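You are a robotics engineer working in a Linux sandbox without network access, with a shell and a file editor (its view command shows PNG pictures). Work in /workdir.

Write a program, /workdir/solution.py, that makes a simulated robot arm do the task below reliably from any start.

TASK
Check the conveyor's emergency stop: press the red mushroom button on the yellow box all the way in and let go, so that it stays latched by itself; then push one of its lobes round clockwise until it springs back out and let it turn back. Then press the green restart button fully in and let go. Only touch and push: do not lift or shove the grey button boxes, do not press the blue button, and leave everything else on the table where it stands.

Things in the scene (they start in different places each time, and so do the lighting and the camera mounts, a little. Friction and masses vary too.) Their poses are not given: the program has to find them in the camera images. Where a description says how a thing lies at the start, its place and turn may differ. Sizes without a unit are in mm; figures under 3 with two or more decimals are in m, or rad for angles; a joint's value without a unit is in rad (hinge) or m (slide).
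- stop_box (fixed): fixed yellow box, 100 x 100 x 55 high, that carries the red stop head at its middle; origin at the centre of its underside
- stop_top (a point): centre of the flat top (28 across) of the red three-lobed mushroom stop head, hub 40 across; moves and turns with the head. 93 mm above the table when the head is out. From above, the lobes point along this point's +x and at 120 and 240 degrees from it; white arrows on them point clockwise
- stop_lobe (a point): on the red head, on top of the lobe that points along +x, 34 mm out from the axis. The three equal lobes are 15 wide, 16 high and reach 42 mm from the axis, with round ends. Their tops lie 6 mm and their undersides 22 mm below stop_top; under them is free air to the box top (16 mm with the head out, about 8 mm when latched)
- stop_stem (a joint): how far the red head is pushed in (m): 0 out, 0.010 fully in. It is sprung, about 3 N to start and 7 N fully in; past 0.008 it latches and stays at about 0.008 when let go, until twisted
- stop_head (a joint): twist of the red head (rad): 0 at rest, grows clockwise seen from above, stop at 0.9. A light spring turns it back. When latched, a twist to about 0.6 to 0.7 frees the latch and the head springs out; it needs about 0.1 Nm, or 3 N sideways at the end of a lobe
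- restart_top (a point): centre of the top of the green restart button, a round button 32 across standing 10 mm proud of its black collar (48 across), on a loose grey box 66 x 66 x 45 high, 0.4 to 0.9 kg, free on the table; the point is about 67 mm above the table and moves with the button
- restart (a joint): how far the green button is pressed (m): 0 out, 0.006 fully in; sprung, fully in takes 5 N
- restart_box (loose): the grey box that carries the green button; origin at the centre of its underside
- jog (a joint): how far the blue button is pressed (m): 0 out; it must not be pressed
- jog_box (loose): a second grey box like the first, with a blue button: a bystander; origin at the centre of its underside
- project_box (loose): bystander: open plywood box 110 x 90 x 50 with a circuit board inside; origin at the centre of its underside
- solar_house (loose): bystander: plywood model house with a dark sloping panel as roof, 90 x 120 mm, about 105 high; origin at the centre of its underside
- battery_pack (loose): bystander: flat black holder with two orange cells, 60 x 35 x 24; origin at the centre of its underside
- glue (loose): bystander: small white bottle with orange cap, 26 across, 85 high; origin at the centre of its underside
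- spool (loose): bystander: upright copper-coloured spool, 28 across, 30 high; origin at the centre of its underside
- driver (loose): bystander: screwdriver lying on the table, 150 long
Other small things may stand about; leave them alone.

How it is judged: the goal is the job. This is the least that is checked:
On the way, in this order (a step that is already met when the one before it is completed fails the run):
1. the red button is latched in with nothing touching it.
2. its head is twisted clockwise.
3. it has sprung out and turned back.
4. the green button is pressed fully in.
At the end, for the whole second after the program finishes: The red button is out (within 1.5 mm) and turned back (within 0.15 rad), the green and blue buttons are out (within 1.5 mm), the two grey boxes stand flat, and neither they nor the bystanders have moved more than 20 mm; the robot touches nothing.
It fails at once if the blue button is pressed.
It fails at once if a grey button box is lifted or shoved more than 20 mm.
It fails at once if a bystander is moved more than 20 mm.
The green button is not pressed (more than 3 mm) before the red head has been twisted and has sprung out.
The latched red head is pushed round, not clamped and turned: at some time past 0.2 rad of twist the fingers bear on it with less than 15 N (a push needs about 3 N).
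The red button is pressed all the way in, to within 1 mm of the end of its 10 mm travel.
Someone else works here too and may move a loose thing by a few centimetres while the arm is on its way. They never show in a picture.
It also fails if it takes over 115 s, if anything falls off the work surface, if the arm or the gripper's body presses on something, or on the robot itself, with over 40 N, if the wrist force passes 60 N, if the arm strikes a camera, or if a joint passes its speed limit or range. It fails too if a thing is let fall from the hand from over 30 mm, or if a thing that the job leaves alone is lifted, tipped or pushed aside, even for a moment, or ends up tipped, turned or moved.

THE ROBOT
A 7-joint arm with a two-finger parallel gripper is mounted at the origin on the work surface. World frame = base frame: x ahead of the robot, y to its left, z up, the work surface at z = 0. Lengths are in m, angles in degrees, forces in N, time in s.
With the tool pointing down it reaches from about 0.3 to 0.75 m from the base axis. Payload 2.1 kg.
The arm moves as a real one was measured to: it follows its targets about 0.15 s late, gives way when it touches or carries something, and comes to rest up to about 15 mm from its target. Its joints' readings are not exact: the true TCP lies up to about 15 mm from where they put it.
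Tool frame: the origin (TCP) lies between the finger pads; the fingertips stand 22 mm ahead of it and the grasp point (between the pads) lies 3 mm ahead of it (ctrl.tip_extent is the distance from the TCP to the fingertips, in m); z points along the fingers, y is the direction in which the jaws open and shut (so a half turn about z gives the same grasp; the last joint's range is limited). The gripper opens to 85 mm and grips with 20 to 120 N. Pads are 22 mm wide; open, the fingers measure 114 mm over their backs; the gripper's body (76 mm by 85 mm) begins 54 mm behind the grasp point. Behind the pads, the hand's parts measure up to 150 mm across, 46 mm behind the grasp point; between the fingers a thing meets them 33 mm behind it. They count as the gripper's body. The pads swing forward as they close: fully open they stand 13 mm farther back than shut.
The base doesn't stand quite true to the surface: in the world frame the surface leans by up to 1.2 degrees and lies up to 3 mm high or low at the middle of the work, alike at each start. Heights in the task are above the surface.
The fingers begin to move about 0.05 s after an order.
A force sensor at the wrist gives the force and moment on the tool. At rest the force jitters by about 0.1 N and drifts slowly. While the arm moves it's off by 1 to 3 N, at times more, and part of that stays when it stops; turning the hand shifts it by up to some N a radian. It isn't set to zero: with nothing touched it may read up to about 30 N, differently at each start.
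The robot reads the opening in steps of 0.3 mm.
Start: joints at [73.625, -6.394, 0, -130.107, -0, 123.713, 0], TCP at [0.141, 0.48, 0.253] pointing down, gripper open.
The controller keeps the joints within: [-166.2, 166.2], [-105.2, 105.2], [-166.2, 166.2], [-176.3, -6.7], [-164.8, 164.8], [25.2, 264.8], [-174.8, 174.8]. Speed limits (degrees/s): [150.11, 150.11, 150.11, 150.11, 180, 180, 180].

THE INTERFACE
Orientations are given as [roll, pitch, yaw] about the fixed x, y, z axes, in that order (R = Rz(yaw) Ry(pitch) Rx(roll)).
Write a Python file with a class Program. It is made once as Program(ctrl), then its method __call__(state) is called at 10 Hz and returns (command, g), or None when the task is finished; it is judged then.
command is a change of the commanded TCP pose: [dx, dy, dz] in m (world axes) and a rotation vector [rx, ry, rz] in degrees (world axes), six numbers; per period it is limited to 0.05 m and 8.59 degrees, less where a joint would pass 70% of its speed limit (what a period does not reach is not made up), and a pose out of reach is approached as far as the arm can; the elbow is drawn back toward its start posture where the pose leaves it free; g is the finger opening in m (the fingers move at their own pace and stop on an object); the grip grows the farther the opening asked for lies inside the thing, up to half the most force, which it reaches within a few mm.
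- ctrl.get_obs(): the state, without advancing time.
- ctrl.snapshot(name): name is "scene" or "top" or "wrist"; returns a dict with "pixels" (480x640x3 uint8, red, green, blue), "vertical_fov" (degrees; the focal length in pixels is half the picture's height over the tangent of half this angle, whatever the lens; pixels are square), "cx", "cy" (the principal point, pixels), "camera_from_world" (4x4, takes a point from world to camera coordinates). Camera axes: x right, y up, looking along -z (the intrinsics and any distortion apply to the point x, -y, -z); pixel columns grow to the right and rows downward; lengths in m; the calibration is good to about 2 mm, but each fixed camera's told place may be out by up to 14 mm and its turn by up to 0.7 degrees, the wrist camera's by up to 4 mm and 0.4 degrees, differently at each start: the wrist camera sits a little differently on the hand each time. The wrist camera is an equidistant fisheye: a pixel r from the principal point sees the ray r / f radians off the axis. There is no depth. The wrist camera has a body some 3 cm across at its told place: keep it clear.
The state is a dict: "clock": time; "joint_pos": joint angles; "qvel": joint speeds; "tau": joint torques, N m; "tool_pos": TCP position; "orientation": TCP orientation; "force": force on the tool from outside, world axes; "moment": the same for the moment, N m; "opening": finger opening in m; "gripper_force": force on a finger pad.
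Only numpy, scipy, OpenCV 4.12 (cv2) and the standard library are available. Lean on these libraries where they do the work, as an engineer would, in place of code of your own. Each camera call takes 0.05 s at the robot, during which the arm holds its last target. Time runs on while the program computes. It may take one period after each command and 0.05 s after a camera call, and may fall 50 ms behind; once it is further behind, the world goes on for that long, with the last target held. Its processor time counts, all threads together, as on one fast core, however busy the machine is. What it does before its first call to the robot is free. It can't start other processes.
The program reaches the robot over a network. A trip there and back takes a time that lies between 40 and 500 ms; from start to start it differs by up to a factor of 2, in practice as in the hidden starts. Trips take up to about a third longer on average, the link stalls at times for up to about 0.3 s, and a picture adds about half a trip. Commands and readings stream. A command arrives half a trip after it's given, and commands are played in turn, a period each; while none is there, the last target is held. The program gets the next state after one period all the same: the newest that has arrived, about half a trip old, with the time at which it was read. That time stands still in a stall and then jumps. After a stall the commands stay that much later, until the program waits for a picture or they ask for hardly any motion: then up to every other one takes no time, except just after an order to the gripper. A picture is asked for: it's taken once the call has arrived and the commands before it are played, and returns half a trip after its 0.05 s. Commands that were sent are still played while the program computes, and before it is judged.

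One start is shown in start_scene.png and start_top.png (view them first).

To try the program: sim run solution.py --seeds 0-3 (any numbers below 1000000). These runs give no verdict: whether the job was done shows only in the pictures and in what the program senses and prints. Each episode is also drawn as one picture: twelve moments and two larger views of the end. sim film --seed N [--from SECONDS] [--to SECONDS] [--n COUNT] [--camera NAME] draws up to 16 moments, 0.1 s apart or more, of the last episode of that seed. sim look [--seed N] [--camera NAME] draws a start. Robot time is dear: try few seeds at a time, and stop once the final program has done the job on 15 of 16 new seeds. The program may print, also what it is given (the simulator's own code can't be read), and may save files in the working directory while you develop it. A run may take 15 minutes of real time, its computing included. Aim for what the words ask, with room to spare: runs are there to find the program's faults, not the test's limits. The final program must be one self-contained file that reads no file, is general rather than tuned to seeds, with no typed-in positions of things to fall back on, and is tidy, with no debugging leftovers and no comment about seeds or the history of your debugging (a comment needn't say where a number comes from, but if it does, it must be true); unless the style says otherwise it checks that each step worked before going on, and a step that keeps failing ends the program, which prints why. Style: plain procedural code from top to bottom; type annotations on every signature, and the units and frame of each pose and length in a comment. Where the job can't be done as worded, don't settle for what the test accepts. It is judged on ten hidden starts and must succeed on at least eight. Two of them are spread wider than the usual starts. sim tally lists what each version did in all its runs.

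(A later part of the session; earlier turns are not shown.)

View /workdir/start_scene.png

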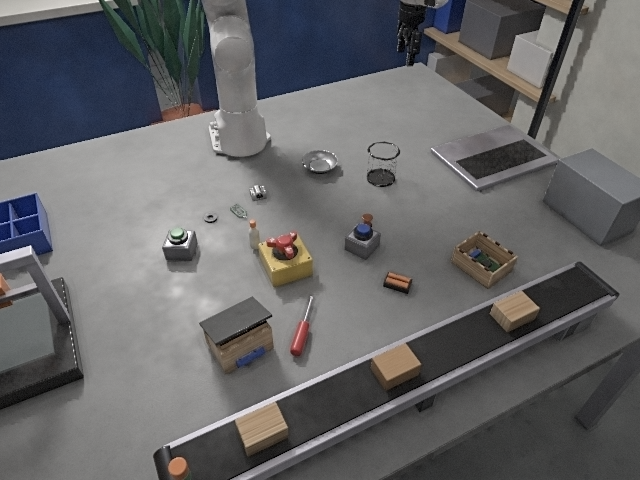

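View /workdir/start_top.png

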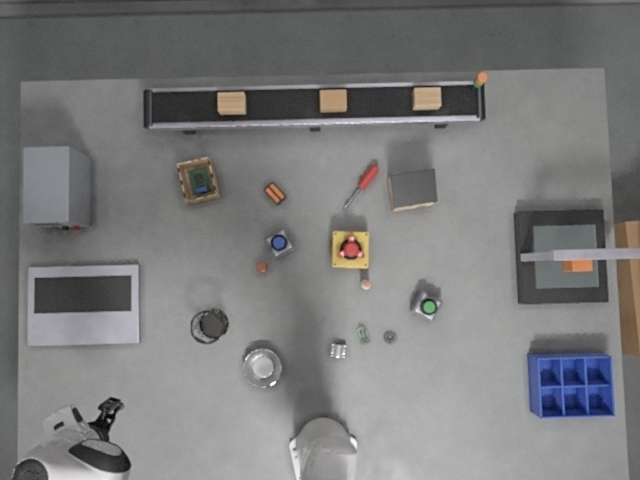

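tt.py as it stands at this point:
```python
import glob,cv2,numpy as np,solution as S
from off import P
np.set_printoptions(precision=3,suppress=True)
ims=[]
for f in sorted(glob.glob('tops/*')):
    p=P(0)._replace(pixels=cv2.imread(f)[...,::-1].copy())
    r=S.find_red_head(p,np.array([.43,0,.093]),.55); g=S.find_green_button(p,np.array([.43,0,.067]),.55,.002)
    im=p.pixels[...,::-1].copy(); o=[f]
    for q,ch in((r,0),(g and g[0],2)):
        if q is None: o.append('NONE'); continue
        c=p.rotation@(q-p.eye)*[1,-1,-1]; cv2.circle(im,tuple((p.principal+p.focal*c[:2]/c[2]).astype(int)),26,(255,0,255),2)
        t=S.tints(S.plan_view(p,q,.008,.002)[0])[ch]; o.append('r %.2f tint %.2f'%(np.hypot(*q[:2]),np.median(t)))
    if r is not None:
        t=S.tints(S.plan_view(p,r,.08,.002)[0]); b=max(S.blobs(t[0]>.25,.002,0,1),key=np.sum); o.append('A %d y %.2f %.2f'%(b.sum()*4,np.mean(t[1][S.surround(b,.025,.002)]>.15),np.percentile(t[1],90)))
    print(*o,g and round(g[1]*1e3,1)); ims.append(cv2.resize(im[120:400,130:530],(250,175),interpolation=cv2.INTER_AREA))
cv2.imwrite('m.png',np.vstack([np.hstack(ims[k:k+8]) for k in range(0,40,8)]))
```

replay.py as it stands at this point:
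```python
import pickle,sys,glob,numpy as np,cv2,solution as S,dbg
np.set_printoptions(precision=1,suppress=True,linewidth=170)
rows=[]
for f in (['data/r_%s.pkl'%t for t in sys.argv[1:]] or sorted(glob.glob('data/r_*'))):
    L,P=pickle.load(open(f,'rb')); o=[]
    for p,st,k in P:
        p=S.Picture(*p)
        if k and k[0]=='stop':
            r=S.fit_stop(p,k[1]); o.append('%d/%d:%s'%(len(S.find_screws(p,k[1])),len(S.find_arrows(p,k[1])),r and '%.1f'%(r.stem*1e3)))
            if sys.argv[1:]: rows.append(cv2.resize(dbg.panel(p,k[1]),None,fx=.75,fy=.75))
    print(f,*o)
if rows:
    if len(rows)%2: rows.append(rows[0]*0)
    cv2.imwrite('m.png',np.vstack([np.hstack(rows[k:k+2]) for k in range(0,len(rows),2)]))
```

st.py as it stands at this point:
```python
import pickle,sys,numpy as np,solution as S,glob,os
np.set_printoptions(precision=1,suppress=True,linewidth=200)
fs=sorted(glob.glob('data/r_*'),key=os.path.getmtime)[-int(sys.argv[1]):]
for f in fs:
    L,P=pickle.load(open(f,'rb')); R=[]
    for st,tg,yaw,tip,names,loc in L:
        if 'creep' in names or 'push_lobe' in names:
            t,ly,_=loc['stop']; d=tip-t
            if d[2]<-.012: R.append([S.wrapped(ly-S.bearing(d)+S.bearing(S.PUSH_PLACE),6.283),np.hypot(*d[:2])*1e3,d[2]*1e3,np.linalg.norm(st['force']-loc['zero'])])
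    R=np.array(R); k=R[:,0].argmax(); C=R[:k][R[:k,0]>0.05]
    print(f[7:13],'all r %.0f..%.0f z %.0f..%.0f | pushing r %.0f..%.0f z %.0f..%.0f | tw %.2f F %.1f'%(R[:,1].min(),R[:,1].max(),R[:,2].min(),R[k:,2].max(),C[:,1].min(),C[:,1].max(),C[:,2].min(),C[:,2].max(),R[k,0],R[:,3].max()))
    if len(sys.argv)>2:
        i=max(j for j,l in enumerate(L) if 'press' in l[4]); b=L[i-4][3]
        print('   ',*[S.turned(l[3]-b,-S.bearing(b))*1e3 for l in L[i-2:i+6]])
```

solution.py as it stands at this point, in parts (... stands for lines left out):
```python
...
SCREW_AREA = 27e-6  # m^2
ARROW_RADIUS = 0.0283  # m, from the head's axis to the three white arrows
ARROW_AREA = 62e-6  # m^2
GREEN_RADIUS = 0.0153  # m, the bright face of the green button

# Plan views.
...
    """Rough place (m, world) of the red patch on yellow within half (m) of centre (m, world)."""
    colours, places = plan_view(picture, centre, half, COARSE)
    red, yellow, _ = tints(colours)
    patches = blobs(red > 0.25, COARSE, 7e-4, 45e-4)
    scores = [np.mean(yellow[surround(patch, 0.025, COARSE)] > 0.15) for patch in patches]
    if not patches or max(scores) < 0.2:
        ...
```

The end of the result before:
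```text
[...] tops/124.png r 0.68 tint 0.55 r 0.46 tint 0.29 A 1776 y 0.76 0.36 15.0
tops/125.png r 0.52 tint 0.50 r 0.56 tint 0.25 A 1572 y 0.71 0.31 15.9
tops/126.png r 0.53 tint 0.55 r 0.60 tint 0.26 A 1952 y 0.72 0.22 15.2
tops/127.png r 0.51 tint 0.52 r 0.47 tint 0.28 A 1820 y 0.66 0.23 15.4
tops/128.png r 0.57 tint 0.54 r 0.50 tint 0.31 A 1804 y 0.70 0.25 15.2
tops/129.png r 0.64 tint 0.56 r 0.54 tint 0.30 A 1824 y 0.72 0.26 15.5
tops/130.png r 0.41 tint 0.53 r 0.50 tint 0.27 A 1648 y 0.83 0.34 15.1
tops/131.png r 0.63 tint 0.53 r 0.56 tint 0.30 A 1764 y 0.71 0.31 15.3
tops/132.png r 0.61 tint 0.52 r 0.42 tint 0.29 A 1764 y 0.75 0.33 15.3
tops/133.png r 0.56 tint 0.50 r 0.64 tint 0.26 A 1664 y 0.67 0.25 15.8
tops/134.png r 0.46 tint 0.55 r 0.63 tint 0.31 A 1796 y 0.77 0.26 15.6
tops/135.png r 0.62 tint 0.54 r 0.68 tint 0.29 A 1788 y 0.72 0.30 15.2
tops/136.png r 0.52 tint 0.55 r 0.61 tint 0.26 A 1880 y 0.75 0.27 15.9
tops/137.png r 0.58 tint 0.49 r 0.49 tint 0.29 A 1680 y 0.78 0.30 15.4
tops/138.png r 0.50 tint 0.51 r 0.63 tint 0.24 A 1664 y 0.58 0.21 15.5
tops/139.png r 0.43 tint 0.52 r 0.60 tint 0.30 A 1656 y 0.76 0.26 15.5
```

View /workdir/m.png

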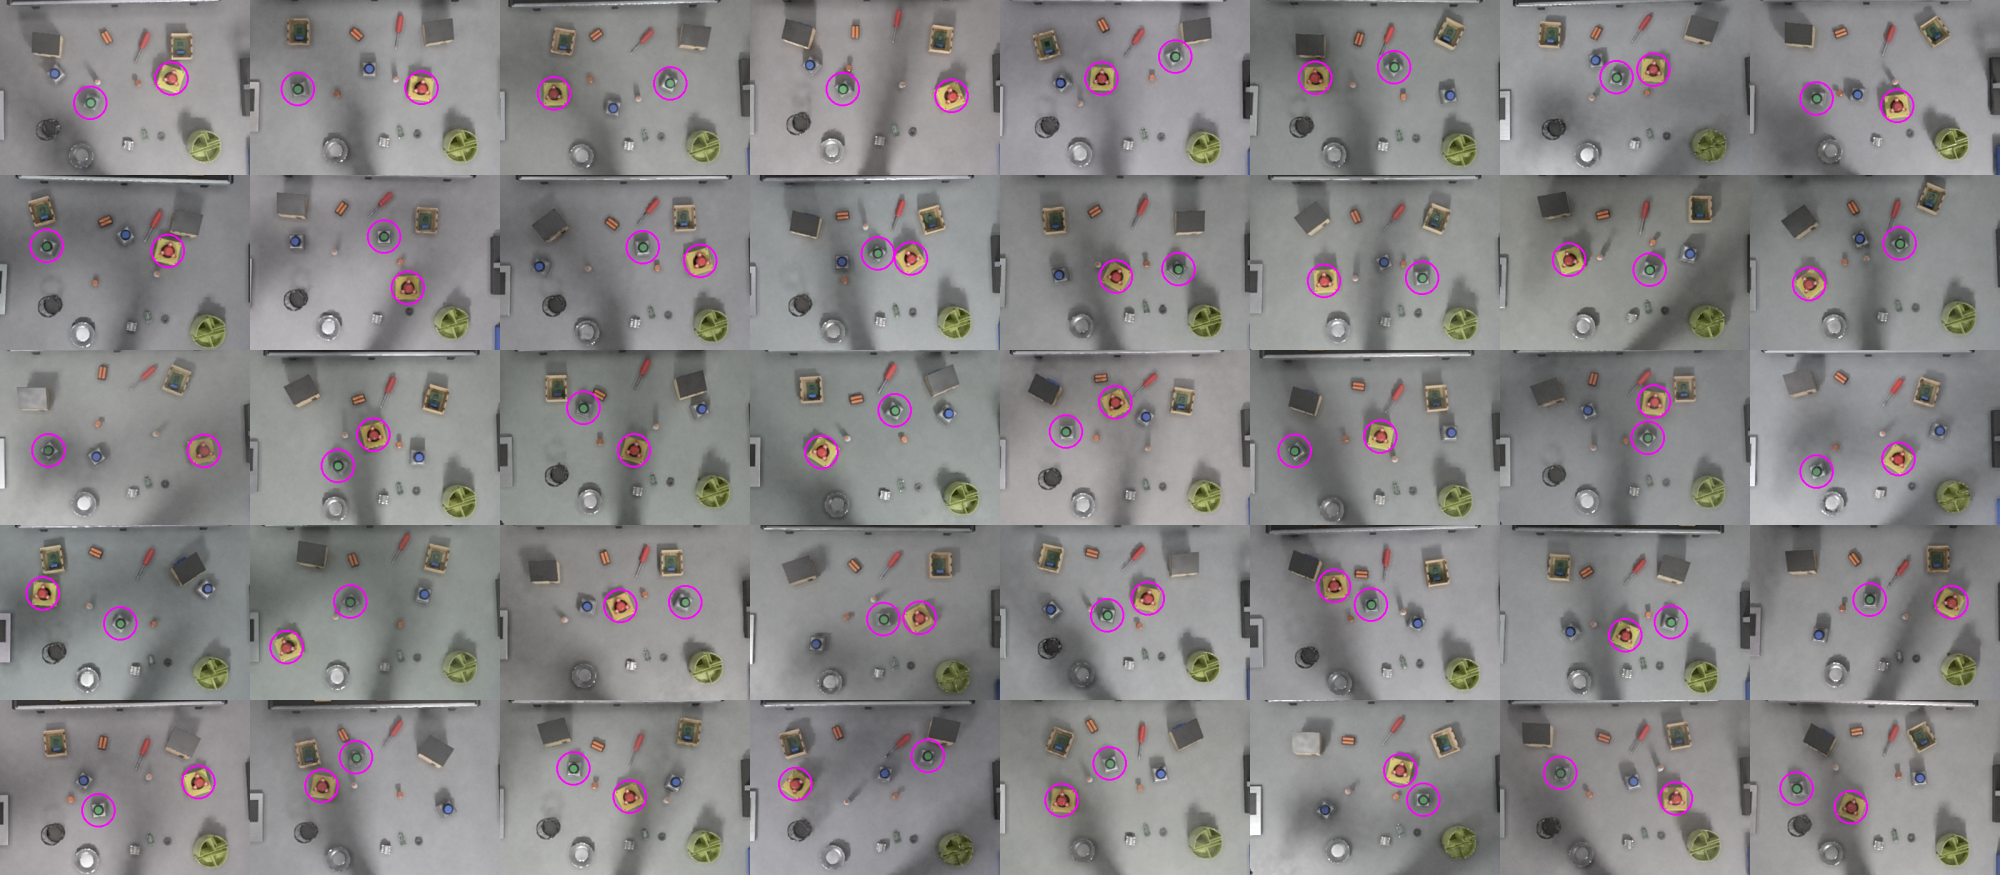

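```bash
cd /workdir; python3 - <<'E'
s=open('solution.py').read()
print(s.count('> 0.15)'),s.count('> 0.16'))
s=s.replace('> 0.15)','> TINTED)').replace('> 0.16','> TINTED').replace('red > 0.25','red > 2 * TINTED')
s=s.replace("\n# Moving.","TINTED = 0.12  # least tint at which a cell counts as coloured\n\n# Moving.")
open('solution.py','w').write(s)
E
python3 tt.py | awk '{printf "%s %s %s %s | ", substr($1,6,3),$3,$7,$NF}'; echo; python3 replay.py; cat solution.py tail.py > dev.py; sim run dev.py --seeds 108,116,124,130,135; python3 st.py 5
```

```text
2 2
100 0.57 0.46 16.2 | 101 0.53 0.60 15.9 | 102 0.57 0.55 15.5 | 103 0.56 0.52 15.4 | 104 0.55 0.67 15.4 | 105 0.60 0.60 15.7 | 106 0.59 0.55 15.2 | 107 0.43 0.52 15.5 | 108 0.58 0.67 15.7 | 109 0.42 0.62 15.3 | 110 0.60 0.57 15.2 | 111 0.54 0.54 15.3 | 112 0.44 0.52 15.5 | 113 0.48 0.48 15.3 | 114 0.57 0.48 15.5 | 115 0.50 0.59 15.8 | 116 0.55 0.56 16.6 | 117 0.51 0.41 15.4 | 118 0.45 0.66 15.8 | 119 0.50 0.63 15.7 | 120 0.65 0.59 15.4 | 121 0.51 0.57 15.8 | 122 0.66 0.51 15.9 | 123 0.42 0.44 15.8 | 124 0.68 0.46 15.1 | 125 0.52 0.56 16.6 | 126 0.53 0.60 15.2 | 127 0.51 0.47 15.6 | 128 0.57 0.50 15.2 | 129 0.64 0.54 15.5 | 130 0.41 0.50 15.1 | 131 0.63 0.56 15.3 | 132 0.61 0.42 15.3 | 133 0.56 0.64 16.1 | 134 0.46 0.63 15.6 | 135 0.62 0.68 15.2 | 136 0.52 0.61 16.5 | 137 0.58 0.49 15.4 | 138 0.50 0.63 16.3 | 139 0.43 0.60 15.5 | 
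data/r_276246.pkl 4/3:2.1 4/3:0.8 4/3:0.6 4/3:8.3 4/3:0.1 4/3:0.8
data/r_280487.pkl 4/3:2.5 4/3:1.4 4/3:0.6 4/3:8.6 4/2:0.9 4/3:0.6
data/r_510904.pkl 4/3:2.0 4/3:1.4 4/3:1.1 4/3:8.9 5/3:0.8 4/3:1.2
data/r_597567.pkl 4/3:2.1 4/3:0.9 4/3:0.7 4/3:8.9 3/3:-0.4 4/3:0.9
data/r_755382.pkl 4/3:2.0 4/3:1.2 4/3:0.7 4/3:8.6 4/3:0.9 4/3:0.9
data/r_861487.pkl 4/3:1.8 4/3:1.3 4/3:1.5 4/3:9.2 2/3:0.0 4/3:1.2
data/r_942714.pkl 4/3:1.9 4/3:1.5 4/3:0.9 4/3:9.0 3/3:0.3 4/3:1.0
seed 108: ran (74.19 s, 0.23 s of it while the program computed)
  peaks (forces smoothed over 0.04 s; joint_speed as a share of its limit): {'wrist_N': 17.33, 'joint_speed': 0.47}
  printed:
    0.4 green [587.9 314.7  67. ] r 15.43
    5.9 fit [ 578.2 -212.3   96.5] yaw -0.22 stem 2.6
    10.1 fit [ 583.9 -203.2   97.4] yaw -0.22 stem 1.3
    13.5 fit [ 578.6 -201.5   97.2] yaw -0.21 stem 0.6
    23.8 press [-2.   0.8 -9.1] Fz 16.9 Fxy 3.9 mount [-3.9 -0.8  0. ]
    25.5 fit [ 580.3 -204.9   97.3] yaw -0.21 stem 8.8
    40.4 fit [ 581.4 -202.8   97.6] yaw -1.04 stem 1.0
    48.9 fit [ 580.4 -204.5   97.1] yaw -0.21 stem 1.0
    54.7 green [598.2 311.2  67. ] r 15.66
    56.6 green [595.7 313.6  73.8] r 15.03
    66.5 press [-1.1 -0.7 -1.2] Fz 15.3 Fxy 3.3 mount [-3.9 -0.8  0. ]
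    69.7 green [599.  312.2  70.1] r 15.82
    71.7 green [596.3 314.   79.8] r 14.69
    green moved [0.6 0.1 1. ]
    Done: the stop latched and sprang out again, and restart was pressed.
    tag 640698 max q7 150
seed 116: ran (73.09 s, 0.15 s of it while the program computed)
  peaks (forces smoothed over 0.04 s; joint_speed as a share of its limit): {'wrist_N': 17.06, 'joint_speed': 0.33}
  printed:
    0.3 green [443.6 317.4  67. ] r 16.23
    6.0 fit [ 422.8 -362.5   94.2] yaw 0.15 stem 1.7
    9.6 fit [ 423.9 -365.7   95.6] yaw 0.16 stem 1.3
    12.7 fit [ 422.9 -360.9   94.2] yaw 0.16 stem 1.2
    22.6 press [-0.5  0.6 -9.2] Fz 17.3 Fxy 3.7 mount [ 2.1 -2.8  0. ]
    24.2 fit [ 426.2 -362.8   94.2] yaw 0.16 stem 9.1
    38.6 fit [ 426.7 -362.3   94.2] yaw -0.52 stem 0.4
    40.3 fit [ 426.7 -362.3   94.3] yaw -0.65 stem 0.7
    49.3 fit [ 426.1 -362.9   94. ] yaw 0.16 stem 0.8
    54.8 green [459.8 295.   67. ] r 15.57
    56.6 green [457.1 297.2  72.2] r 15.05
    66.0 press [-0.5 -1.2 -2.6] Fz 14.7 Fxy 3.7 mount [ 2.1 -2.8  0. ]
    68.9 green [459.8 296.5  68.7] r 15.67
    70.8 green [457.1 297.3  75.7] r 14.76
    green moved [ 0.  -0.  -0.6]
    Done: the stop latched and sprang out again, and restart was pressed.
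    tag 987163 max q7 113
seed 124: ran (75.03 s, 0.13 s of it while the program computed)
  peaks (forces smoothed over 0.04 s; joint_speed as a share of its limit): {'wrist_N': 16.77, 'joint_speed': 0.34}
  printed:
    0.4 green [484.9  10.6  67. ] r 14.99
    4.4 fit [601.4 329.3 100.1] yaw -0.09 stem 1.7
    8.7 fit [597.3 339.4 101.5] yaw -0.08 stem 1.2
    11.9 fit [601.3 336.3 101. ] yaw -0.08 stem 1.3
    22.3 press [-2.1 -1.1 -9.8] Fz 17.2 Fxy 3.4 mount [-3.6 -0.7  0. ]
    24.0 fit [597.8 335.8 100.5] yaw -0.08 stem 9.2
    38.7 fit [597.7 336.3  99.5] yaw -0.63 stem 0.1
    40.4 fit [597.5 336.3  99.6] yaw -0.76 stem 0.1
    42.1 fit [597.4 336.5 100.1] yaw -0.89 stem 0.6
    52.0 fit [597.9 335.8 100.3] yaw -0.08 stem 1.0
    56.3 green [462.8   0.6  67. ] r 15.22
    58.2 green [461.4   4.7  65.4] r 15.27
    67.4 press [-1.3  0.1 -0.8] Fz 15.8 Fxy 4.4 mount [-3.6 -0.7  0. ]
    70.6 green [464.3   1.5  65.1] r 15.49
    72.6 green [461.5   4.4  68.7] r 14.98
    green moved [-0.1 -0.5 -0.9]
    Done: the stop latched and sprang out again, and restart was pressed.
    tag 332265 max q7 84
seed 130: ran (72.73 s, 0.14 s of it while the program computed)
  peaks (forces smoothed over 0.04 s; joint_speed as a share of its limit): {'wrist_N': 18.47, 'joint_speed': 0.31}
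  printed:
    0.3 green [ 481.7 -229.2   67. ] r 15.43
    4.8 fit [428.4 -52.1  95.2] yaw -0.38 stem 2.4
    6.8 fit [426.9 -49.2  94.6] yaw -0.38 stem 1.0
    10.0 fit [427.7 -43.3  95.5] yaw -0.38 stem 1.4
    19.9 press [  0.4   0.  -10.1] Fz 18.4 Fxy 4.5 mount [-3.5  2.4  0. ]
    21.7 fit [424.3 -45.6  95.5] yaw -0.38 stem 9.0
    36.4 fit [425.1 -45.1  94.4] yaw -0.89 stem 7.6
    38.1 fit [425.1 -45.1  94.4] yaw -1.00 stem -0.1
    39.8 fit [425.  -45.2  94.5] yaw 1.00 stem -0.1
    49.5 fit [424.4 -45.7  95.6] yaw -0.38 stem 1.2
    53.8 green [ 480.1 -249.6   67. ] r 15.31
    55.7 green [ 479.6 -246.5   67.2] r 15.18
    65.1 press [-1.4  0.1 -1.6] Fz 15.1 Fxy 3.4 mount [-3.5  2.4  0. ]
    68.3 green [ 481.1 -250.5   65.5] r 15.45
    70.3 green [ 479.9 -246.5   68.5] r 15.06
    green moved [ 0.1 -0.1 -0.4]
    Done: the stop latched and sprang out again, and restart was pressed.
    tag 830614 max q7 75
seed 135: ran (71.58 s, 0.07 s of it while the program computed)
  peaks (forces smoothed over 0.04 s; joint_speed as a share of its limit): {'wrist_N': 17.48, 'joint_speed': 0.29}
  printed:
    0.4 green [ 643.9 -268.5   67. ] r 15.33
    4.2 fit [542.1 300.1  96. ] yaw 0.97 stem 2.4
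    6.2 fit [541.5 303.4  95.9] yaw 0.96 stem 1.3
    9.5 fit [542.3 308.1  97.2] yaw 0.96 stem 1.0
    19.5 press [-1.5 -0.9 -7.6] Fz 17.6 Fxy 3.7 mount [-2.5 -2.3  0. ]
    21.2 fit [539.5 306.4  97.4] yaw 0.96 stem 8.9
    36.0 fit [539.3 308.1  96.9] yaw 0.29 stem 0.6
    37.8 fit [539.2 308.1  97.1] yaw 0.15 stem 0.9
    46.9 fit [539.7 306.5  97.4] yaw 0.96 stem 1.2
    52.7 green [ 647.4 -274.5   67. ] r 15.46
    54.6 green [ 648.3 -271.2   70.1] r 15.08
    64.0 press [-1.5  0.7  0.3] Fz 14.6 Fxy 3.2 mount [-2.5 -2.3  0. ]
    67.2 green [ 649.5 -275.2   67. ] r 15.67
    69.2 green [ 649.  -271.7   74. ] r 14.73
    green moved [ 0.5 -0.7 -1.2]
    Done: the stop latched and sprang out again, and restart was pressed.
    tag 135741 max q7 67
seed 108 drawn, picture: /workdir/pics/film_16_108.png
seed 116 drawn, picture: /workdir/pics/film_16_116.png
seed 124 drawn, picture: /workdir/pics/film_16_124.png
seed 130 drawn, picture: /workdir/pics/film_16_130.png
seed 135 drawn, picture: /workdir/pics/film_16_135.png
5 run
830614 all r 39..45 z -28..-27 | pushing r 42..45 z -28..-27 | tw 0.77 F 4.4
332265 all r 36..47 z -28..-24 | pushing r 43..47 z -28..-27 | tw 0.90 F 4.7
640698 all r 38..43 z -30..-26 | pushing r 42..43 z -27..-26 | tw 0.82 F 3.2
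987163 all r 38..47 z -31..-23 | pushing r 41..46 z -31..-26 | tw 0.83 F 4.6
135741 all r 39..46 z -29..-26 | pushing r 43..44 z -27..-26 | tw 0.81 F 2.9
```

View /workdir/pics/film_16_108.png

```bash
cd /workdir; sed -i 's/GREEN_RADIUS = 0.0153/GREEN_RADIUS = 0.0150/' solution.py; python3 -c "
import pickle,numpy as np
L,P=pickle.load(open('data/r_640698.pkl','rb')); print('grip',max(l[0]['gripper_force'] for l in L))"; python3 tt.py | grep -c NONE; awk 'length>120{print FILENAME": "FNR": "length}' solution.py; cat solution.py
```

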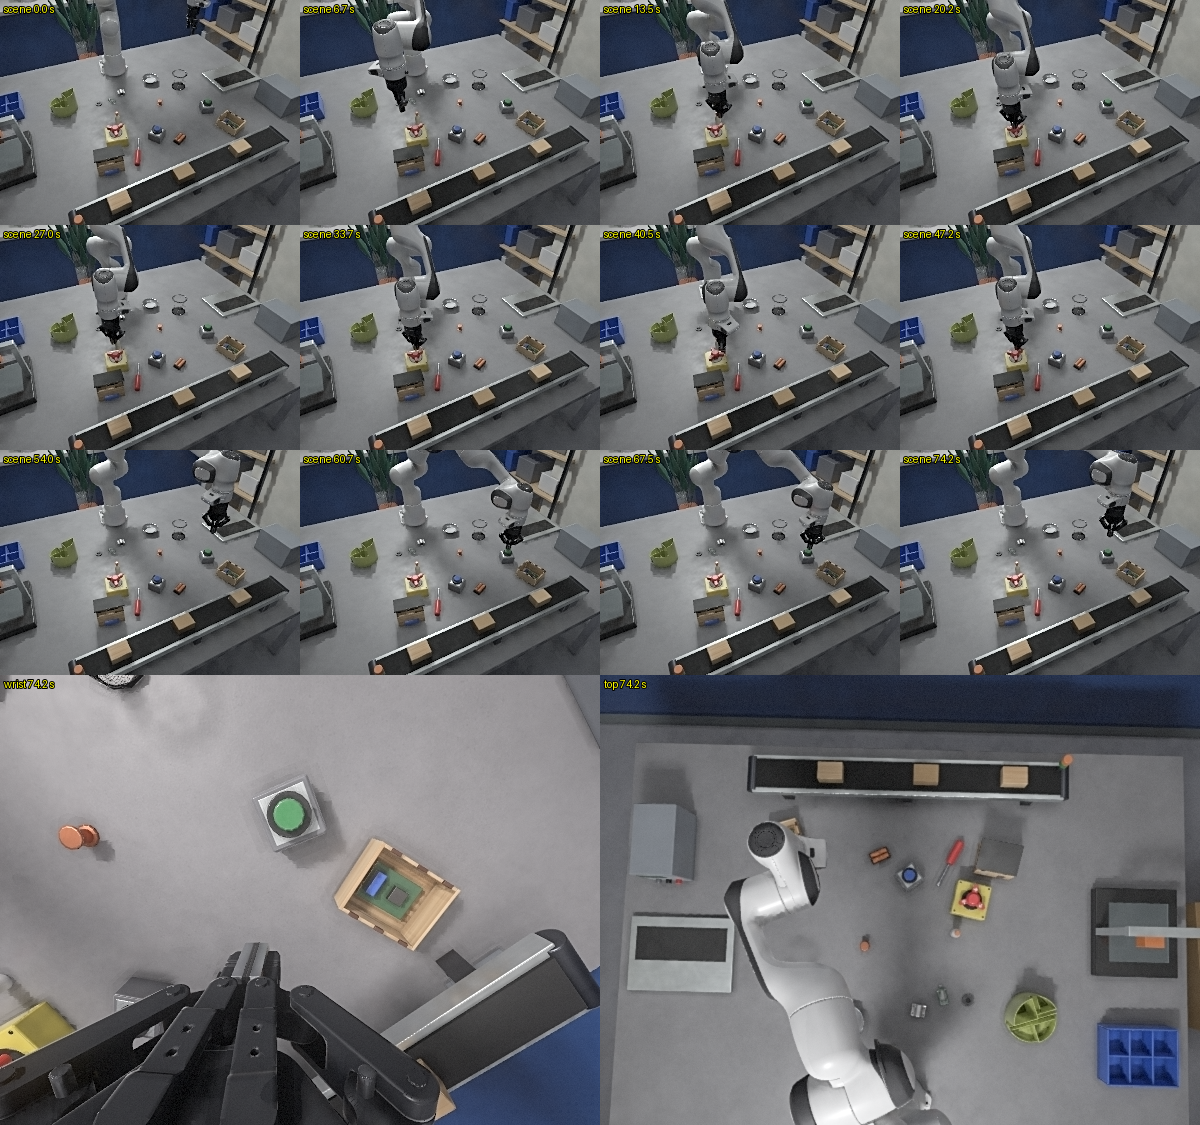

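```text
grip 8.457642747089267
0
solution.py: 221: 124
"""Check the emergency stop: latch it, push a lobe round to free it, press restart.

The gripper stays shut and serves as one finger. The top camera finds the buttons
roughly; the wrist camera measures them from close by and checks each step.

Units are m, rad, N and s. "World" is the base frame as the joint readings give it.
"Tip" is the point between the ends of the shut fingers. A yaw is the direction of an
x axis about world z, counter-clockwise from above; a twist counts clockwise.
"""
from dataclasses import dataclass
from typing import Any, Generator, NamedTuple, Optional, TypeVar

import cv2
import numpy as np
from scipy.optimize import least_squares
from scipy.spatial.distance import cdist
from scipy.spatial.transform import Rotation

Result = TypeVar("Result")
Command = tuple[np.ndarray, float]  # pose change (m and degrees, world), opening (m)
Steps = Generator[Command, None, Result]  # gives one command a period, then a result

UP = np.array([0.0, 0.0, 1.0])  # world

# The things.
STOP_HEIGHT = 0.093  # m, top of the red head above the table when it is out
STOP_TRAVEL = 0.010  # m
BOX_DEPTH = 0.038  # m, top of the yellow box below the top of the head when it is out
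LOBE_DEPTH = 0.006  # m, tops of the lobes below the top of the head
LOBE_PITCH = 2 * np.pi / 3  # rad
GREEN_HEIGHT = 0.067  # m, top of the green button above the table
GREEN_TRAVEL = 0.006  # m

# Sizes measured in wrist pictures.
SCREW_RADIUS = 0.0594  # m, from the head's axis to the four screws of the box
SCREW_AREA = 27e-6  # m^2
ARROW_RADIUS = 0.0283  # m, from the head's axis to the three white arrows
ARROW_AREA = 62e-6  # m^2
GREEN_RADIUS = 0.0150  # m, the bright face of the green button

# Plan views.
COARSE = 0.002  # m, cell width for finding things
FINE = 0.0005  # m, cell width for measuring them
TINTED = 0.12  # least tint at which a cell counts as coloured

# Moving.
PERIOD = 0.1  # s
SHUT = 0.0  # m, finger opening
REACH = 0.77  # m from the base axis, beyond which no move is aimed
MOVE_SPEED = 0.22  # m/s, mean
TURN_SPEED = 0.9  # rad/s, mean
CREEP = 0.0007  # m a period, close to things
TRIM_GAIN = 0.07  # share of the tip's distance from its path corrected in a period
TRAVEL_HEIGHT = 0.225  # m, world z of the tip between the boxes
TRAVEL_YAW = -1.2  # rad from the arm's bearing: puts the camera about as far out as the tip
HOVER = 0.020  # m, tip above a button before and after touching it
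VIEW = np.array([0.050, 0.0, 0.025])  # m, tip from the thing looked at, x along the tool's x, z up
GREEN_VIEW_RISE = 0.070  # m, tip above the green button for the close look

# Pressing.
TOUCH_FORCE = 2.0  # N
STOP_FORCE = 7.0  # N, holds the red button fully in
GREEN_FORCE = 5.0  # N, holds the green button fully in
FORCE_MARGIN = 5.0  # N, pressed beyond that to cover the sensor's error
PRESS_GAIN = 0.00012  # m a period for each N still missing
OVERTRAVEL = 0.012  # m, a press gives up this far below where the button should bottom out
WRIST_SLACK = 0.030  # rad, how far the wrist's target must reverse before the joint follows
WRIST_TO_TCP = np.array([0.09, 0.0, -0.26])  # m, roughly, with x away from the base and z up

# Twisting.
PUSH_PLACE = np.array([0.036, 0.0215, -0.0265])  # m, tip from the head's top, x along the lobe
ENTRY_TWIST = -0.42  # rad, the finger goes down this far short of the lobe
EXIT_TWIST = -0.30  # rad, and comes up this far short of it
PUSH_TWISTS = (0.72, 0.84, 0.96, 1.08)  # rad, the finger goes to each in turn until the head is free
FREE_TWIST = 0.70  # rad, enough once the head is seen out
MOST_TWIST = 0.82  # rad, enough in any case: the end stop is near
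LOBE_YAWS = (-1.75, 2.35)  # rad from the arm's bearing: lobes the last joint can follow
SIDE_FORCE_LIMIT = 11.0  # N
ENTRY_FORCE_LIMIT = 6.0  # N
LATCHED_STEM = 0.004  # m, halfway between out and latched
REST_TWIST = 0.10  # rad, the head counts as turned back within this

ATTEMPTS = 3


class StepFailed(Exception):
    """A step of the job could not be done; the message says why."""


@dataclass
class Arm:
    ctrl: Any
    state: dict[str, Any]
    target: np.ndarray  # m, world: commanded tip position
    yaw: float  # rad, world: commanded yaw of the tool
    mount_error: np.ndarray  # m, tool frame: true minus told place of the wrist camera


class Picture(NamedTuple):
    pixels: np.ndarray
    focal: float  # pixels
    principal: np.ndarray  # pixels
    fisheye: bool
    rotation: np.ndarray  # takes world axes to camera axes
    eye: np.ndarray  # m, world: place of the camera


class Stop(NamedTuple):
    top: np.ndarray  # m, world: where the centre of the head's top is when it is out
    lobe_yaw: float  # rad, world: direction of one lobe
    stem: float  # m, how far the head is in


# ---------------------------------------------------------------- geometry

def turned(vector: np.ndarray, yaw: float) -> np.ndarray:
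    """The vector (m) turned about world z by yaw (rad)."""
    return Rotation.from_euler("z", yaw).apply(vector)


def wrapped(angle: float, period: float) -> float:
    """The angle (rad) brought to within half a period (rad) of zero."""
    return (angle + period / 2) % period - period / 2


def bearing(point: np.ndarray) -> float:
    """Direction (rad, world) of a point (m, world) from the base axis."""
    return float(np.arctan2(point[1], point[0]))


def ring(count: int, radius: float, yaw: float, height: float) -> np.ndarray:
    """Points (m) evenly spaced round the z axis at radius and height (m), from yaw (rad)."""
    angles = yaw + np.arange(count) * 2 * np.pi / count
    return np.c_[radius * np.cos(angles), radius * np.sin(angles), np.full(count, height)]


def ring_yaw(offsets: np.ndarray, count: int) -> float:
    """Yaw (rad) of the ring of count points that best suits these offsets (m) from its axis."""
    return float(np.angle(np.exp(1j * count * np.arctan2(offsets[:, 1], offsets[:, 0])).sum()) / count)


def tool_rotation(state: dict[str, Any]) -> Rotation:
    """Takes tool axes to world axes."""
    return Rotation.from_euler("xyz", state["orientation"], degrees=True)


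def tip_position(arm: Arm) -> np.ndarray:
    """Where the tip is read to be (m, world)."""
    return arm.state["tool_pos"] + tool_rotation(arm.state).apply([0.0, 0.0, arm.ctrl.tip_extent])


# ---------------------------------------------------------------- seeing

def take_picture(arm: Arm, name: str) -> Picture:
    """Take a picture once all commands so far are played, and refresh the arm's state."""
    shot = arm.ctrl.snapshot(name)
    arm.state = arm.ctrl.get_obs()
    camera_from_world = np.asarray(shot["camera_from_world"])
    eye = np.linalg.inv(camera_from_world)[:3, 3]  # m, world
    if name == "wrist":
        eye = eye + tool_rotation(arm.state).apply(arm.mount_error)
    focal = len(shot["pixels"]) / 2 / np.tan(np.radians(shot["vertical_fov"]) / 2)
    return Picture(shot["pixels"], focal, np.array([shot["cx"], shot["cy"]]), name == "wrist",
                   camera_from_world[:3, :3], eye)


def plan_view(picture: Picture, centre: np.ndarray, half: float, cell: float) -> tuple[np.ndarray, np.ndarray]:
    """Redraw the picture on the level square reaching half (m) each way from centre (m, world).

    Returns the colour and the place (m, world) of each of its cells, which are cell (m) wide.
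    """
    x, y = np.meshgrid(*[np.arange(-half, half, cell)] * 2)
    places = centre + np.dstack([x, y, np.zeros_like(x)])
    rays = (places - picture.eye) @ picture.rotation.T * [1, -1, -1]
    off_axis = np.hypot(rays[..., 0], rays[..., 1]) + 1e-12
    scale = np.arctan2(off_axis, rays[..., 2]) / off_axis if picture.fisheye else 1 / rays[..., 2]
    source = picture.principal + picture.focal * scale[..., None] * rays[..., :2]
    colours = cv2.remap(picture.pixels, source.astype(np.float32), None, cv2.INTER_LINEAR)
    return colours, places


def tints(colours: np.ndarray) -> tuple[np.ndarray, np.ndarray, np.ndarray]:
    """How red, how yellow and how green each cell is, from 0 to 1, whatever its brightness."""
    r, g, b = cv2.split(colours.astype(np.float32))
    brightness = np.maximum(np.maximum(r, g), np.maximum(b, 60))
    red = r - g - np.abs(g - b)
    yellow = np.minimum(r, g) - b - np.abs(r - g) / 2
    green = g - np.maximum(r, b)
    return tuple(np.maximum(tint / brightness, 0) for tint in (red, yellow, green))


def disc(diameter: float, cell: float) -> np.ndarray:
    """A round kernel of this diameter (m) for cells of this width (m)."""
    size = int(diameter / cell) | 1
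    return cv2.getStructuringElement(cv2.MORPH_ELLIPSE, (size, size))


def blobs(mask: np.ndarray, cell: float, least: float, most: float) -> list[np.ndarray]:
    """Masks of the connected patches with an area from least to most (m^2); cell is in m."""
    count, labels, stats, _ = cv2.connectedComponentsWithStats(mask.astype(np.uint8))
    return [labels == i for i in range(1, count) if least < stats[i, cv2.CC_STAT_AREA] * cell ** 2 < most]


def surround(blob: np.ndarray, width: float, cell: float) -> np.ndarray:
    """Mask of the band of this width (m) round a blob; cell is in m."""
    distance = cv2.distanceTransform((~blob).astype(np.uint8), cv2.DIST_L2, 3) * cell  # m
    return ~blob & (distance <= width)


def find_red_head(picture: Picture, centre: np.ndarray, half: float) -> Optional[np.ndarray]:
    """Rough place (m, world) of the red patch on yellow within half (m) of centre (m, world)."""
    colours, places = plan_view(picture, centre, half, COARSE)
    red, yellow, _ = tints(colours)
    patches = blobs(red > 2 * TINTED, COARSE, 7e-4, 45e-4)
    scores = [np.mean(yellow[surround(patch, 0.025, COARSE)] > TINTED) for patch in patches]
    if not patches or max(scores) < 0.2:
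        return None
    return places[patches[np.argmax(scores)]].mean(axis=0)


def find_green_button(picture: Picture, centre: np.ndarray, half: float, cell: float) -> Optional[tuple[np.ndarray, float]]:
    """Find the green disc in a dark collar within half (m) of centre (m, world), in cells (m).

    Returns its middle (m, world) and its radius (m) as they appear at the height of centre.
    """
    colours, places = plan_view(picture, centre, half, cell)
    green = tints(colours)[2]
    best, best_score = None, 0.15
    for patch in blobs(green > TINTED, cell, 4e-4, 20e-4):
        face = patch & (colours[..., 1] > 0.65 * np.percentile(colours[patch, 1], 80))
        hull = cv2.convexHull(places[face][:, :2].astype(np.float32) * 1000)  # mm, world
        radius = np.sqrt(cv2.contourArea(hull) / np.pi) / 1000  # m
        roundness = radius * 1000 / cv2.minEnclosingCircle(hull)[1]
        contrast = 1 - np.median(colours[surround(face, 0.007, cell), 1]) / np.median(colours[face, 1])
        if roundness > 0.85 and abs(radius / GREEN_RADIUS - 1) < 0.25 and contrast > best_score:
            best, best_score = (places[face].mean(axis=0), float(radius)), contrast
    return best


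def pick_marks(spots: np.ndarray, tint: np.ndarray, places: np.ndarray, area: float, radius: float) -> np.ndarray:
    """Places (m, world) of the spots in a fine plan view that lie on a tinted ground.

    Only those of about this area (m^2) and about this radius (m) from the view's middle count.
    """
    marks = np.reshape([places[spot].mean(axis=0) for spot in blobs(spots, FINE, 0.5 * area, 1.7 * area)
                        if np.mean(tint[surround(spot, 0.002, FINE)] > TINTED) > 0.7], (-1, 3))
    return marks[np.abs(np.linalg.norm(marks - places.mean(axis=(0, 1)), axis=1) - radius) < 0.016]


def find_screws(picture: Picture, top: np.ndarray) -> np.ndarray:
    """Where the screws appear (m, world) on the yellow box if the head's top is at top (m, world)."""
    colours, places = plan_view(picture, top - BOX_DEPTH * UP, 0.080, FINE)
    # A screw is darker than the box or, where it glints, less yellow.
    shades = np.dstack([colours[..., 1], cv2.subtract(colours[..., 1], colours[..., 2])])
    spots = np.any(shades < [0.7, 0.6] * cv2.morphologyEx(shades, cv2.MORPH_CLOSE, disc(0.009, FINE)), axis=2)
    return pick_marks(spots, tints(colours)[1], places, SCREW_AREA, SCREW_RADIUS)


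def find_arrows(picture: Picture, top: np.ndarray) -> np.ndarray:
    """Where the white arrows appear (m, world) on the lobes if the head's top is at top (m, world)."""
    colours, places = plan_view(picture, top - LOBE_DEPTH * UP, 0.055, FINE)
    shade = cv2.blur(colours.min(axis=2).astype(np.float32), (3, 3))
    ground = cv2.morphologyEx(shade, cv2.MORPH_OPEN, disc(0.009, FINE))
    peak = cv2.dilate(shade, disc(0.015, FINE))
    spots = (shade > (ground + peak) / 2) & (0.75 * peak > ground)
    return pick_marks(spots, tints(colours)[0], places, ARROW_AREA, ARROW_RADIUS)


def mark_misses(model: np.ndarray, marks: np.ndarray, eye: np.ndarray) -> np.ndarray:
    """Level offset (m) from each mark to the nearest model point seen from eye (all m, world)."""
    rays = model - eye
    seen = eye + rays * ((marks[0, 2] - eye[2]) / rays[:, 2:])
    return (seen[cdist(marks, seen).argmin(axis=1)] - marks)[:, :2]


def stop_misfit(pose: np.ndarray, screws: np.ndarray, arrows: np.ndarray, eye: np.ndarray) -> np.ndarray:
    """Misses (m) of the screws and arrows seen from eye (all m, world), then a pull towards level.

    The pose holds: top (3, m, world), lean (2, rad, world), screw yaw, lobe yaw (rad), stem (m).
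    """
    lean = Rotation.from_rotvec([*pose[3:5], 0.0])
    screw_model = pose[:3] + lean.apply(ring(4, SCREW_RADIUS, pose[5], -BOX_DEPTH))
    arrow_model = pose[:3] + lean.apply(ring(3, ARROW_RADIUS, pose[6], -LOBE_DEPTH - pose[7]))
    return np.r_[mark_misses(screw_model, screws, eye).ravel(), mark_misses(arrow_model, arrows, eye).ravel(),
                 0.004 * pose[3:5]]


def fit_stop(picture: Picture, guess: np.ndarray) -> Optional[Stop]:
    """Measure the stop by its screws and arrows, given a guess (m, world) at the head's top."""
    screws, arrows = find_screws(picture, guess), find_arrows(picture, guess)
    if len(screws) < 2 or len(arrows) < 2:
        return None
    start = np.r_[guess, 0.0, 0.0, ring_yaw(screws - guess, 4), ring_yaw(arrows - guess, 3), 0.0]
    fit = least_squares(stop_misfit, start, args=(screws, arrows, picture.eye), loss="soft_l1",
                        f_scale=0.0003, x_scale="jac", max_nfev=40)
    agrees = np.linalg.norm(fit.fun[:-2].reshape(-1, 2), axis=1) < 0.001
    if agrees.sum() < 5 or agrees[len(screws):].sum() < 2:
        return None
    return Stop(fit.x[:3], float(fit.x[6]), float(fit.x[7]))


def is_latched(seen: Stop, at_rest: Stop) -> bool:
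    """Whether the head as seen stands in, compared with the head at rest."""
    return seen.stem - at_rest.stem > LATCHED_STEM


def twist_of(seen: Stop, at_rest: Stop) -> float:
    """Twist (rad) of the head as seen, compared with the head at rest."""
    return wrapped(at_rest.lobe_yaw - seen.lobe_yaw, LOBE_PITCH)


def is_twisted_enough(seen: Stop, at_rest: Stop) -> bool:
    """Whether the head as seen has been pushed far enough round from the head at rest."""
    return twist_of(seen, at_rest) > (MOST_TWIST if is_latched(seen, at_rest) else FREE_TWIST)


def choose_lobe(overview: Picture, head: np.ndarray, lobe_yaw: float) -> float:
    """Yaw (rad, world) of the lobe within the wrist's range that has the barest table beside it.

    head (m, world) is where the overview shows the red head; lobe_yaw (rad, world) is any lobe's.
    """
    colours, places = plan_view(overview, head, 0.2, 0.004)
    clutter = np.linalg.norm(colours - np.median(colours, axis=(0, 1)), axis=2)
    low, high = bearing(head) + np.array(LOBE_YAWS)
    yaws = np.arange(low + (lobe_yaw - low) % LOBE_PITCH, high, LOBE_PITCH)
    beside = np.array([0.100, 0.040, 0.0])  # m from the head, x along the lobe: off the box, by the hand's path
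    scores = [clutter[np.linalg.norm(places - head - turned(beside, yaw), axis=2) < 0.045].mean() for yaw in yaws]
    return float(yaws[np.argmin(scores)])


# ---------------------------------------------------------------- moving

def command(arm: Arm, target: np.ndarray, yaw: float) -> Command:
    """The command that sets the tip's target (m, world) and the yaw (rad, world), fingers shut."""
    change = np.r_[target - arm.target, 0.0, 0.0, np.degrees(yaw - arm.yaw)]
    arm.target, arm.yaw = target, yaw
    return change, SHUT


def move(arm: Arm, goal: np.ndarray, yaw: float) -> Steps[None]:
    """Swing the tip smoothly round the base to goal (m, world) and turn to yaw (rad, world)."""
    start = np.array([np.hypot(*arm.target[:2]), bearing(arm.target), arm.target[2], arm.yaw])
    end = np.array([min(np.hypot(*goal[:2]), REACH), bearing(goal), goal[2], yaw])
    duration = 0.4 + max(np.linalg.norm(goal - arm.target) / MOVE_SPEED, abs(yaw - arm.yaw) / TURN_SPEED)
    for phase in np.linspace(0, 1, int(duration / PERIOD) + 2)[1:]:
        radius, direction, height, turn = start + (end - start) * phase ** 2 * (3 - 2 * phase)
        yield command(arm, turned(np.array([radius, 0.0, height]), direction), turn)


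def rise(arm: Arm, height: float) -> Steps[None]:
    """Lift the tip straight up to this height (m, world z)."""
    yield from move(arm, np.r_[arm.target[:2], height], arm.yaw)


def travel_to(arm: Arm, point: np.ndarray) -> Steps[None]:
    """Move at the travel height to where the wrist camera has this point (m, world) in view."""
    yaw = bearing(point) + TRAVEL_YAW  # rad, world
    yield from move(arm, np.r_[(point + turned(VIEW, yaw))[:2], TRAVEL_HEIGHT], yaw)


def rest_and_look(arm: Arm) -> Steps[Picture]:
    """Let the arm come to rest, then take a wrist picture."""
    for _ in range(5):
        yield command(arm, arm.target, arm.yaw)
    return take_picture(arm, "wrist")


def creep(arm: Arm, path: np.ndarray, yaws: np.ndarray, zero: np.ndarray, limit: float) -> Steps[bool]:
    """Follow tip places (m, world) and yaws (rad, world), one a period, steering back onto the path.

    Gives up and returns False if the force strays from zero (N, world) by more than limit (N).
    """
    strides = np.diff(path, axis=0)  # m, world
    for stride, yaw in zip(strides, yaws[1:]):
        if np.linalg.norm(arm.state["force"] - zero) > limit:
            return False
        # Readings come late, so only the error across the path is corrected.
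        tip = tip_position(arm)
        nearest = np.linalg.norm(path[:-1] - tip, axis=1).argmin()
        along = strides[nearest] / np.linalg.norm(strides[nearest])
        error = path[nearest] - tip
        yield command(arm, arm.target + stride + TRIM_GAIN * (error - along * (error @ along)), yaw)
    return True


def let_go(arm: Arm, height: float) -> Steps[None]:
    """Rise off a button to this height (m, world z) with the wrist's slack taken up, so as not to drag it."""
    tilt = turned(np.array([0.0, WRIST_SLACK, 0.0]), bearing(arm.target))  # rad, rotation vector, world
    take_up = np.r_[np.cross(tilt, turned(WRIST_TO_TCP, bearing(arm.target))), np.degrees(tilt)]
    yield take_up, SHUT
    yield from rise(arm, height)
    yield -take_up, SHUT


def press(arm: Arm, top: np.ndarray, travel: float, spring: float) -> Steps[Optional[np.ndarray]]:
    """From rest above a button's top (m, world), press it through its travel (m) and let go.

    spring (N) is what holds it fully in. Returns the tip's place (m, world) at the bottom,
    or None unless the button first gave way and then came to a firm end.
    """
    zero = arm.state["force"][2]  # N, world z
    firm = spring + FORCE_MARGIN  # N
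    touch = top[2]  # m, world z at which the tip was last free
    for _ in range(150):
        load, tip = arm.state["force"][2] - zero, tip_position(arm)
        if load > firm or tip[2] < top[2] - travel - OVERTRAVEL:
            break
        stride = -min(CREEP, PRESS_GAIN * (firm + TOUCH_FORCE - load)) * UP  # m, world
        if load < TOUCH_FORCE:
            touch = tip[2]
            stride[:2] = TRIM_GAIN * (top - tip)[:2]
        yield command(arm, arm.target + stride, arm.yaw)
    yield from rest_and_look(arm)
    load, tip = arm.state["force"][2] - zero, tip_position(arm)
    yield from let_go(arm, max(top[2], tip[2] + travel) + HOVER)
    return tip if load > spring + FORCE_MARGIN / 2 and touch - tip[2] > travel / 2 else None


def sweep(arm: Arm, stop: Stop, twist: float, zero: np.ndarray, limit: float) -> Steps[bool]:
    """Creep round the head's axis to this twist (rad), the finger square to the lobe.

    zero (N, world), limit (N) and the result are as for creep.
    """
    end = stop.lobe_yaw - twist  # rad, world
    count = int(abs(end - arm.yaw) * np.hypot(*PUSH_PLACE[:2]) / CREEP) + 1
    yaws = np.linspace(arm.yaw, end, count)  # rad, world
    path = np.array([stop.top + turned(PUSH_PLACE, yaw) for yaw in yaws])  # m, world
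    return (yield from creep(arm, path, yaws, zero, limit))


# ---------------------------------------------------------------- the job

def survey(arm: Arm) -> tuple[Picture, np.ndarray, np.ndarray]:
    """A top picture and the rough places (m, world) of the red and the green button's tops."""
    for _ in range(ATTEMPTS):
        overview = take_picture(arm, "top")
        below = overview.eye * [1, 1, 0]  # m, world: the table under the camera
        red = find_red_head(overview, below + STOP_HEIGHT * UP, 0.55)
        green = find_green_button(overview, below + GREEN_HEIGHT * UP, 0.55, COARSE)
        if red is not None and green is not None:
            return overview, red, green[0]
    raise StepFailed(f"the top camera does not show the {'red' if red is None else 'green'} button")


def view_stop(arm: Arm, top: np.ndarray, yaw: float) -> Steps[Stop]:
    """Measure the stop, whose top is near top (m, world), from close by at this yaw (rad, world)."""
    for attempt in range(ATTEMPTS):
        yield from move(arm, top + turned(VIEW, yaw) + 0.020 * attempt * UP, yaw)
        stop = fit_stop((yield from rest_and_look(arm)), top)
        if stop is not None:
            return stop
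    raise StepFailed("the wrist camera cannot make out the stop's screws and arrows")


def approach_stop(arm: Arm, rough: np.ndarray) -> Steps[Stop]:
    """Travel to the rough place (m, world) of the stop and measure it from the travel height."""
    for _ in range(ATTEMPTS):
        yield from travel_to(arm, rough)
        picture = yield from rest_and_look(arm)
        head = find_red_head(picture, rough, 0.14)  # m, world
        if head is not None:
            return fit_stop(picture, head) or (yield from view_stop(arm, head, arm.yaw))
    raise StepFailed("the wrist camera does not show the red head where the top camera did")


def calibrate(arm: Arm, top: np.ndarray, lobe_yaw: float) -> Steps[Stop]:
    """View the stop from two sides; the difference between the two gives the camera's mount error.

    top (m, world) and lobe_yaw (rad, world) are first estimates; the stop returned keeps that lobe.
    """
    last_yaw = lobe_yaw - ENTRY_TWIST
    first_yaw = last_yaw - np.copysign(np.pi / 2, last_yaw - bearing(top))
    first = yield from view_stop(arm, top, first_yaw)
    first_axes = tool_rotation(arm.state).as_matrix()
    last = yield from view_stop(arm, first.top, last_yaw)
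    last_axes = tool_rotation(arm.state).as_matrix()
    arm.mount_error[:2] = np.linalg.solve((last_axes - first_axes)[:2, :2], (first.top - last.top)[:2])
    if np.linalg.norm(arm.mount_error) > 0.012:
        raise StepFailed("two views of the stop disagree about its place")
    return Stop(last.top + last_axes @ arm.mount_error, lobe_yaw + wrapped(last.lobe_yaw - lobe_yaw, LOBE_PITCH),
                last.stem)


def latch(arm: Arm, stop: Stop) -> Steps[Stop]:
    """Press the red head fully in and see that it stays. Returns the stop with its height as felt."""
    yaw = stop.lobe_yaw - ENTRY_TWIST
    for _ in range(ATTEMPTS):
        yield from move(arm, stop.top + HOVER * UP, yaw)
        yield from rest_and_look(arm)
        bottom = yield from press(arm, stop.top, STOP_TRAVEL, STOP_FORCE)  # m, world
        seen = yield from view_stop(arm, stop.top, yaw)
        if bottom is not None and is_latched(seen, stop):
            return stop._replace(top=np.r_[stop.top[:2], bottom[2] + STOP_TRAVEL])
    raise StepFailed("the red button does not go fully in and stay latched")


def push_lobe(arm: Arm, stop: Stop, zero: np.ndarray) -> Steps[None]:
    """From beside the lobe, push it round until the head is seen out, then lead it back.

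    zero (N, world) is the force read with nothing touched.
    """
    for twist in PUSH_TWISTS:
        free = yield from sweep(arm, stop, twist, zero, SIDE_FORCE_LIMIT)
        seen = fit_stop((yield from rest_and_look(arm)), stop.top)
        if not free or (seen is not None and is_twisted_enough(seen, stop)):
            break
    yield from sweep(arm, stop, EXIT_TWIST, zero, np.inf)


def release(arm: Arm, stop: Stop) -> Steps[None]:
    """Twist the latched head free and see that it has sprung out and turned back."""
    yaw = stop.lobe_yaw - ENTRY_TWIST
    for _ in range(ATTEMPTS):
        beside = stop.top + turned(PUSH_PLACE, yaw)  # m, world: tip between two lobes
        above = np.r_[beside[:2], stop.top[2] + HOVER / 2]  # m, world
        yield from move(arm, above, yaw)
        yield from rest_and_look(arm)
        zero = arm.state["force"]  # N, world
        path = np.linspace(above, beside, int((above[2] - beside[2]) / CREEP))
        if (yield from creep(arm, path, np.full(len(path), yaw), zero, ENTRY_FORCE_LIMIT)):
            yield from push_lobe(arm, stop, zero)
        yield from rise(arm, stop.top[2] + HOVER)
        seen = yield from view_stop(arm, stop.top, yaw)
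        if not is_latched(seen, stop) and abs(twist_of(seen, stop)) < REST_TWIST:
            return
        stop = stop._replace(top=np.r_[seen.top[:2], stop.top[2]])
    raise StepFailed("the red head does not spring out and turn back")


def view_green(arm: Arm, guess: np.ndarray) -> Steps[np.ndarray]:
    """Bring the wrist camera straight over the green button and return its top (m, world).

    guess (m, world) is where it was last seen. Its apparent size tells how far off it is.
    """
    for _ in range(2 * ATTEMPTS):
        picture = yield from rest_and_look(arm)
        found = find_green_button(picture, guess, 0.13, FINE)
        height = TRAVEL_HEIGHT  # m, world z of the tip for the next look
        if found is not None:
            guess = picture.eye + (found[0] - picture.eye) * GREEN_RADIUS / found[1]
            height = guess[2] + GREEN_VIEW_RISE
            if np.linalg.norm((guess - picture.eye)[:2]) < 0.025 and abs(arm.target[2] - height) < 0.025:
                return guess
        camera = guess - turned(np.array([0.012, 0.0, 0.0]), arm.yaw)  # m, world: where the camera should go
        yield from move(arm, np.r_[(tip_position(arm) + camera - picture.eye)[:2], height], arm.yaw)
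    raise StepFailed("the wrist camera cannot make out the green button")


def green_still_at(picture: Picture, top: np.ndarray) -> bool:
    """Whether the part of the green button that the fingers leave in view lies at top (m, world)."""
    cell = 0.001  # m
    colours, places = plan_view(picture, top, 2 * GREEN_RADIUS, cell)
    distances = np.linalg.norm(places[tints(colours)[2] > TINTED] - top, axis=1)  # m
    return len(distances) * cell ** 2 > 1e-4 and np.percentile(distances, 90) < 1.4 * GREEN_RADIUS


def restart(arm: Arm, top: np.ndarray) -> Steps[None]:
    """Find the green button again near top (m, world), as its box may have been moved, and press it."""
    yield from travel_to(arm, top)
    for _ in range(ATTEMPTS):
        top = yield from view_green(arm, top)
        yield from move(arm, top + GREEN_VIEW_RISE * UP, arm.yaw)
        yield from move(arm, top + HOVER * UP, arm.yaw)
        if green_still_at((yield from rest_and_look(arm)), top):
            bottom = yield from press(arm, top, GREEN_TRAVEL, GREEN_FORCE)
            if green_still_at((yield from rest_and_look(arm)), top) and bottom is not None:
                return
        yield from rise(arm, TRAVEL_HEIGHT)
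    raise StepFailed("the green button could not be pressed fully in")


def job(arm: Arm) -> Steps[None]:
    """The whole check, step by step."""
    arm.target, arm.yaw = tip_position(arm), float(np.radians(arm.state["orientation"][2]))
    try:
        overview, red, green = survey(arm)  # m, world
        stop = yield from approach_stop(arm, red)
        stop = yield from calibrate(arm, stop.top, choose_lobe(overview, red, stop.lobe_yaw))
        stop = yield from latch(arm, stop)
        yield from release(arm, stop)
        yield from rise(arm, TRAVEL_HEIGHT)
        yield from restart(arm, green)
        print("Done: the stop latched and sprang out again, and restart was pressed.")
    except StepFailed as reason:
        print(f"Stopped: {reason}.")
    yield from rise(arm, TRAVEL_HEIGHT)


class Program:
    """Hands the job's commands to the robot, one a period."""

    def __init__(self, ctrl: Any) -> None:
        self.arm = Arm(ctrl, {}, np.zeros(3), 0.0, np.zeros(3))
        self.commands = job(self.arm)

    def __call__(self, state: dict[str, Any]) -> Optional[Command]:
        self.arm.state = state
        return next(self.commands, None)
```

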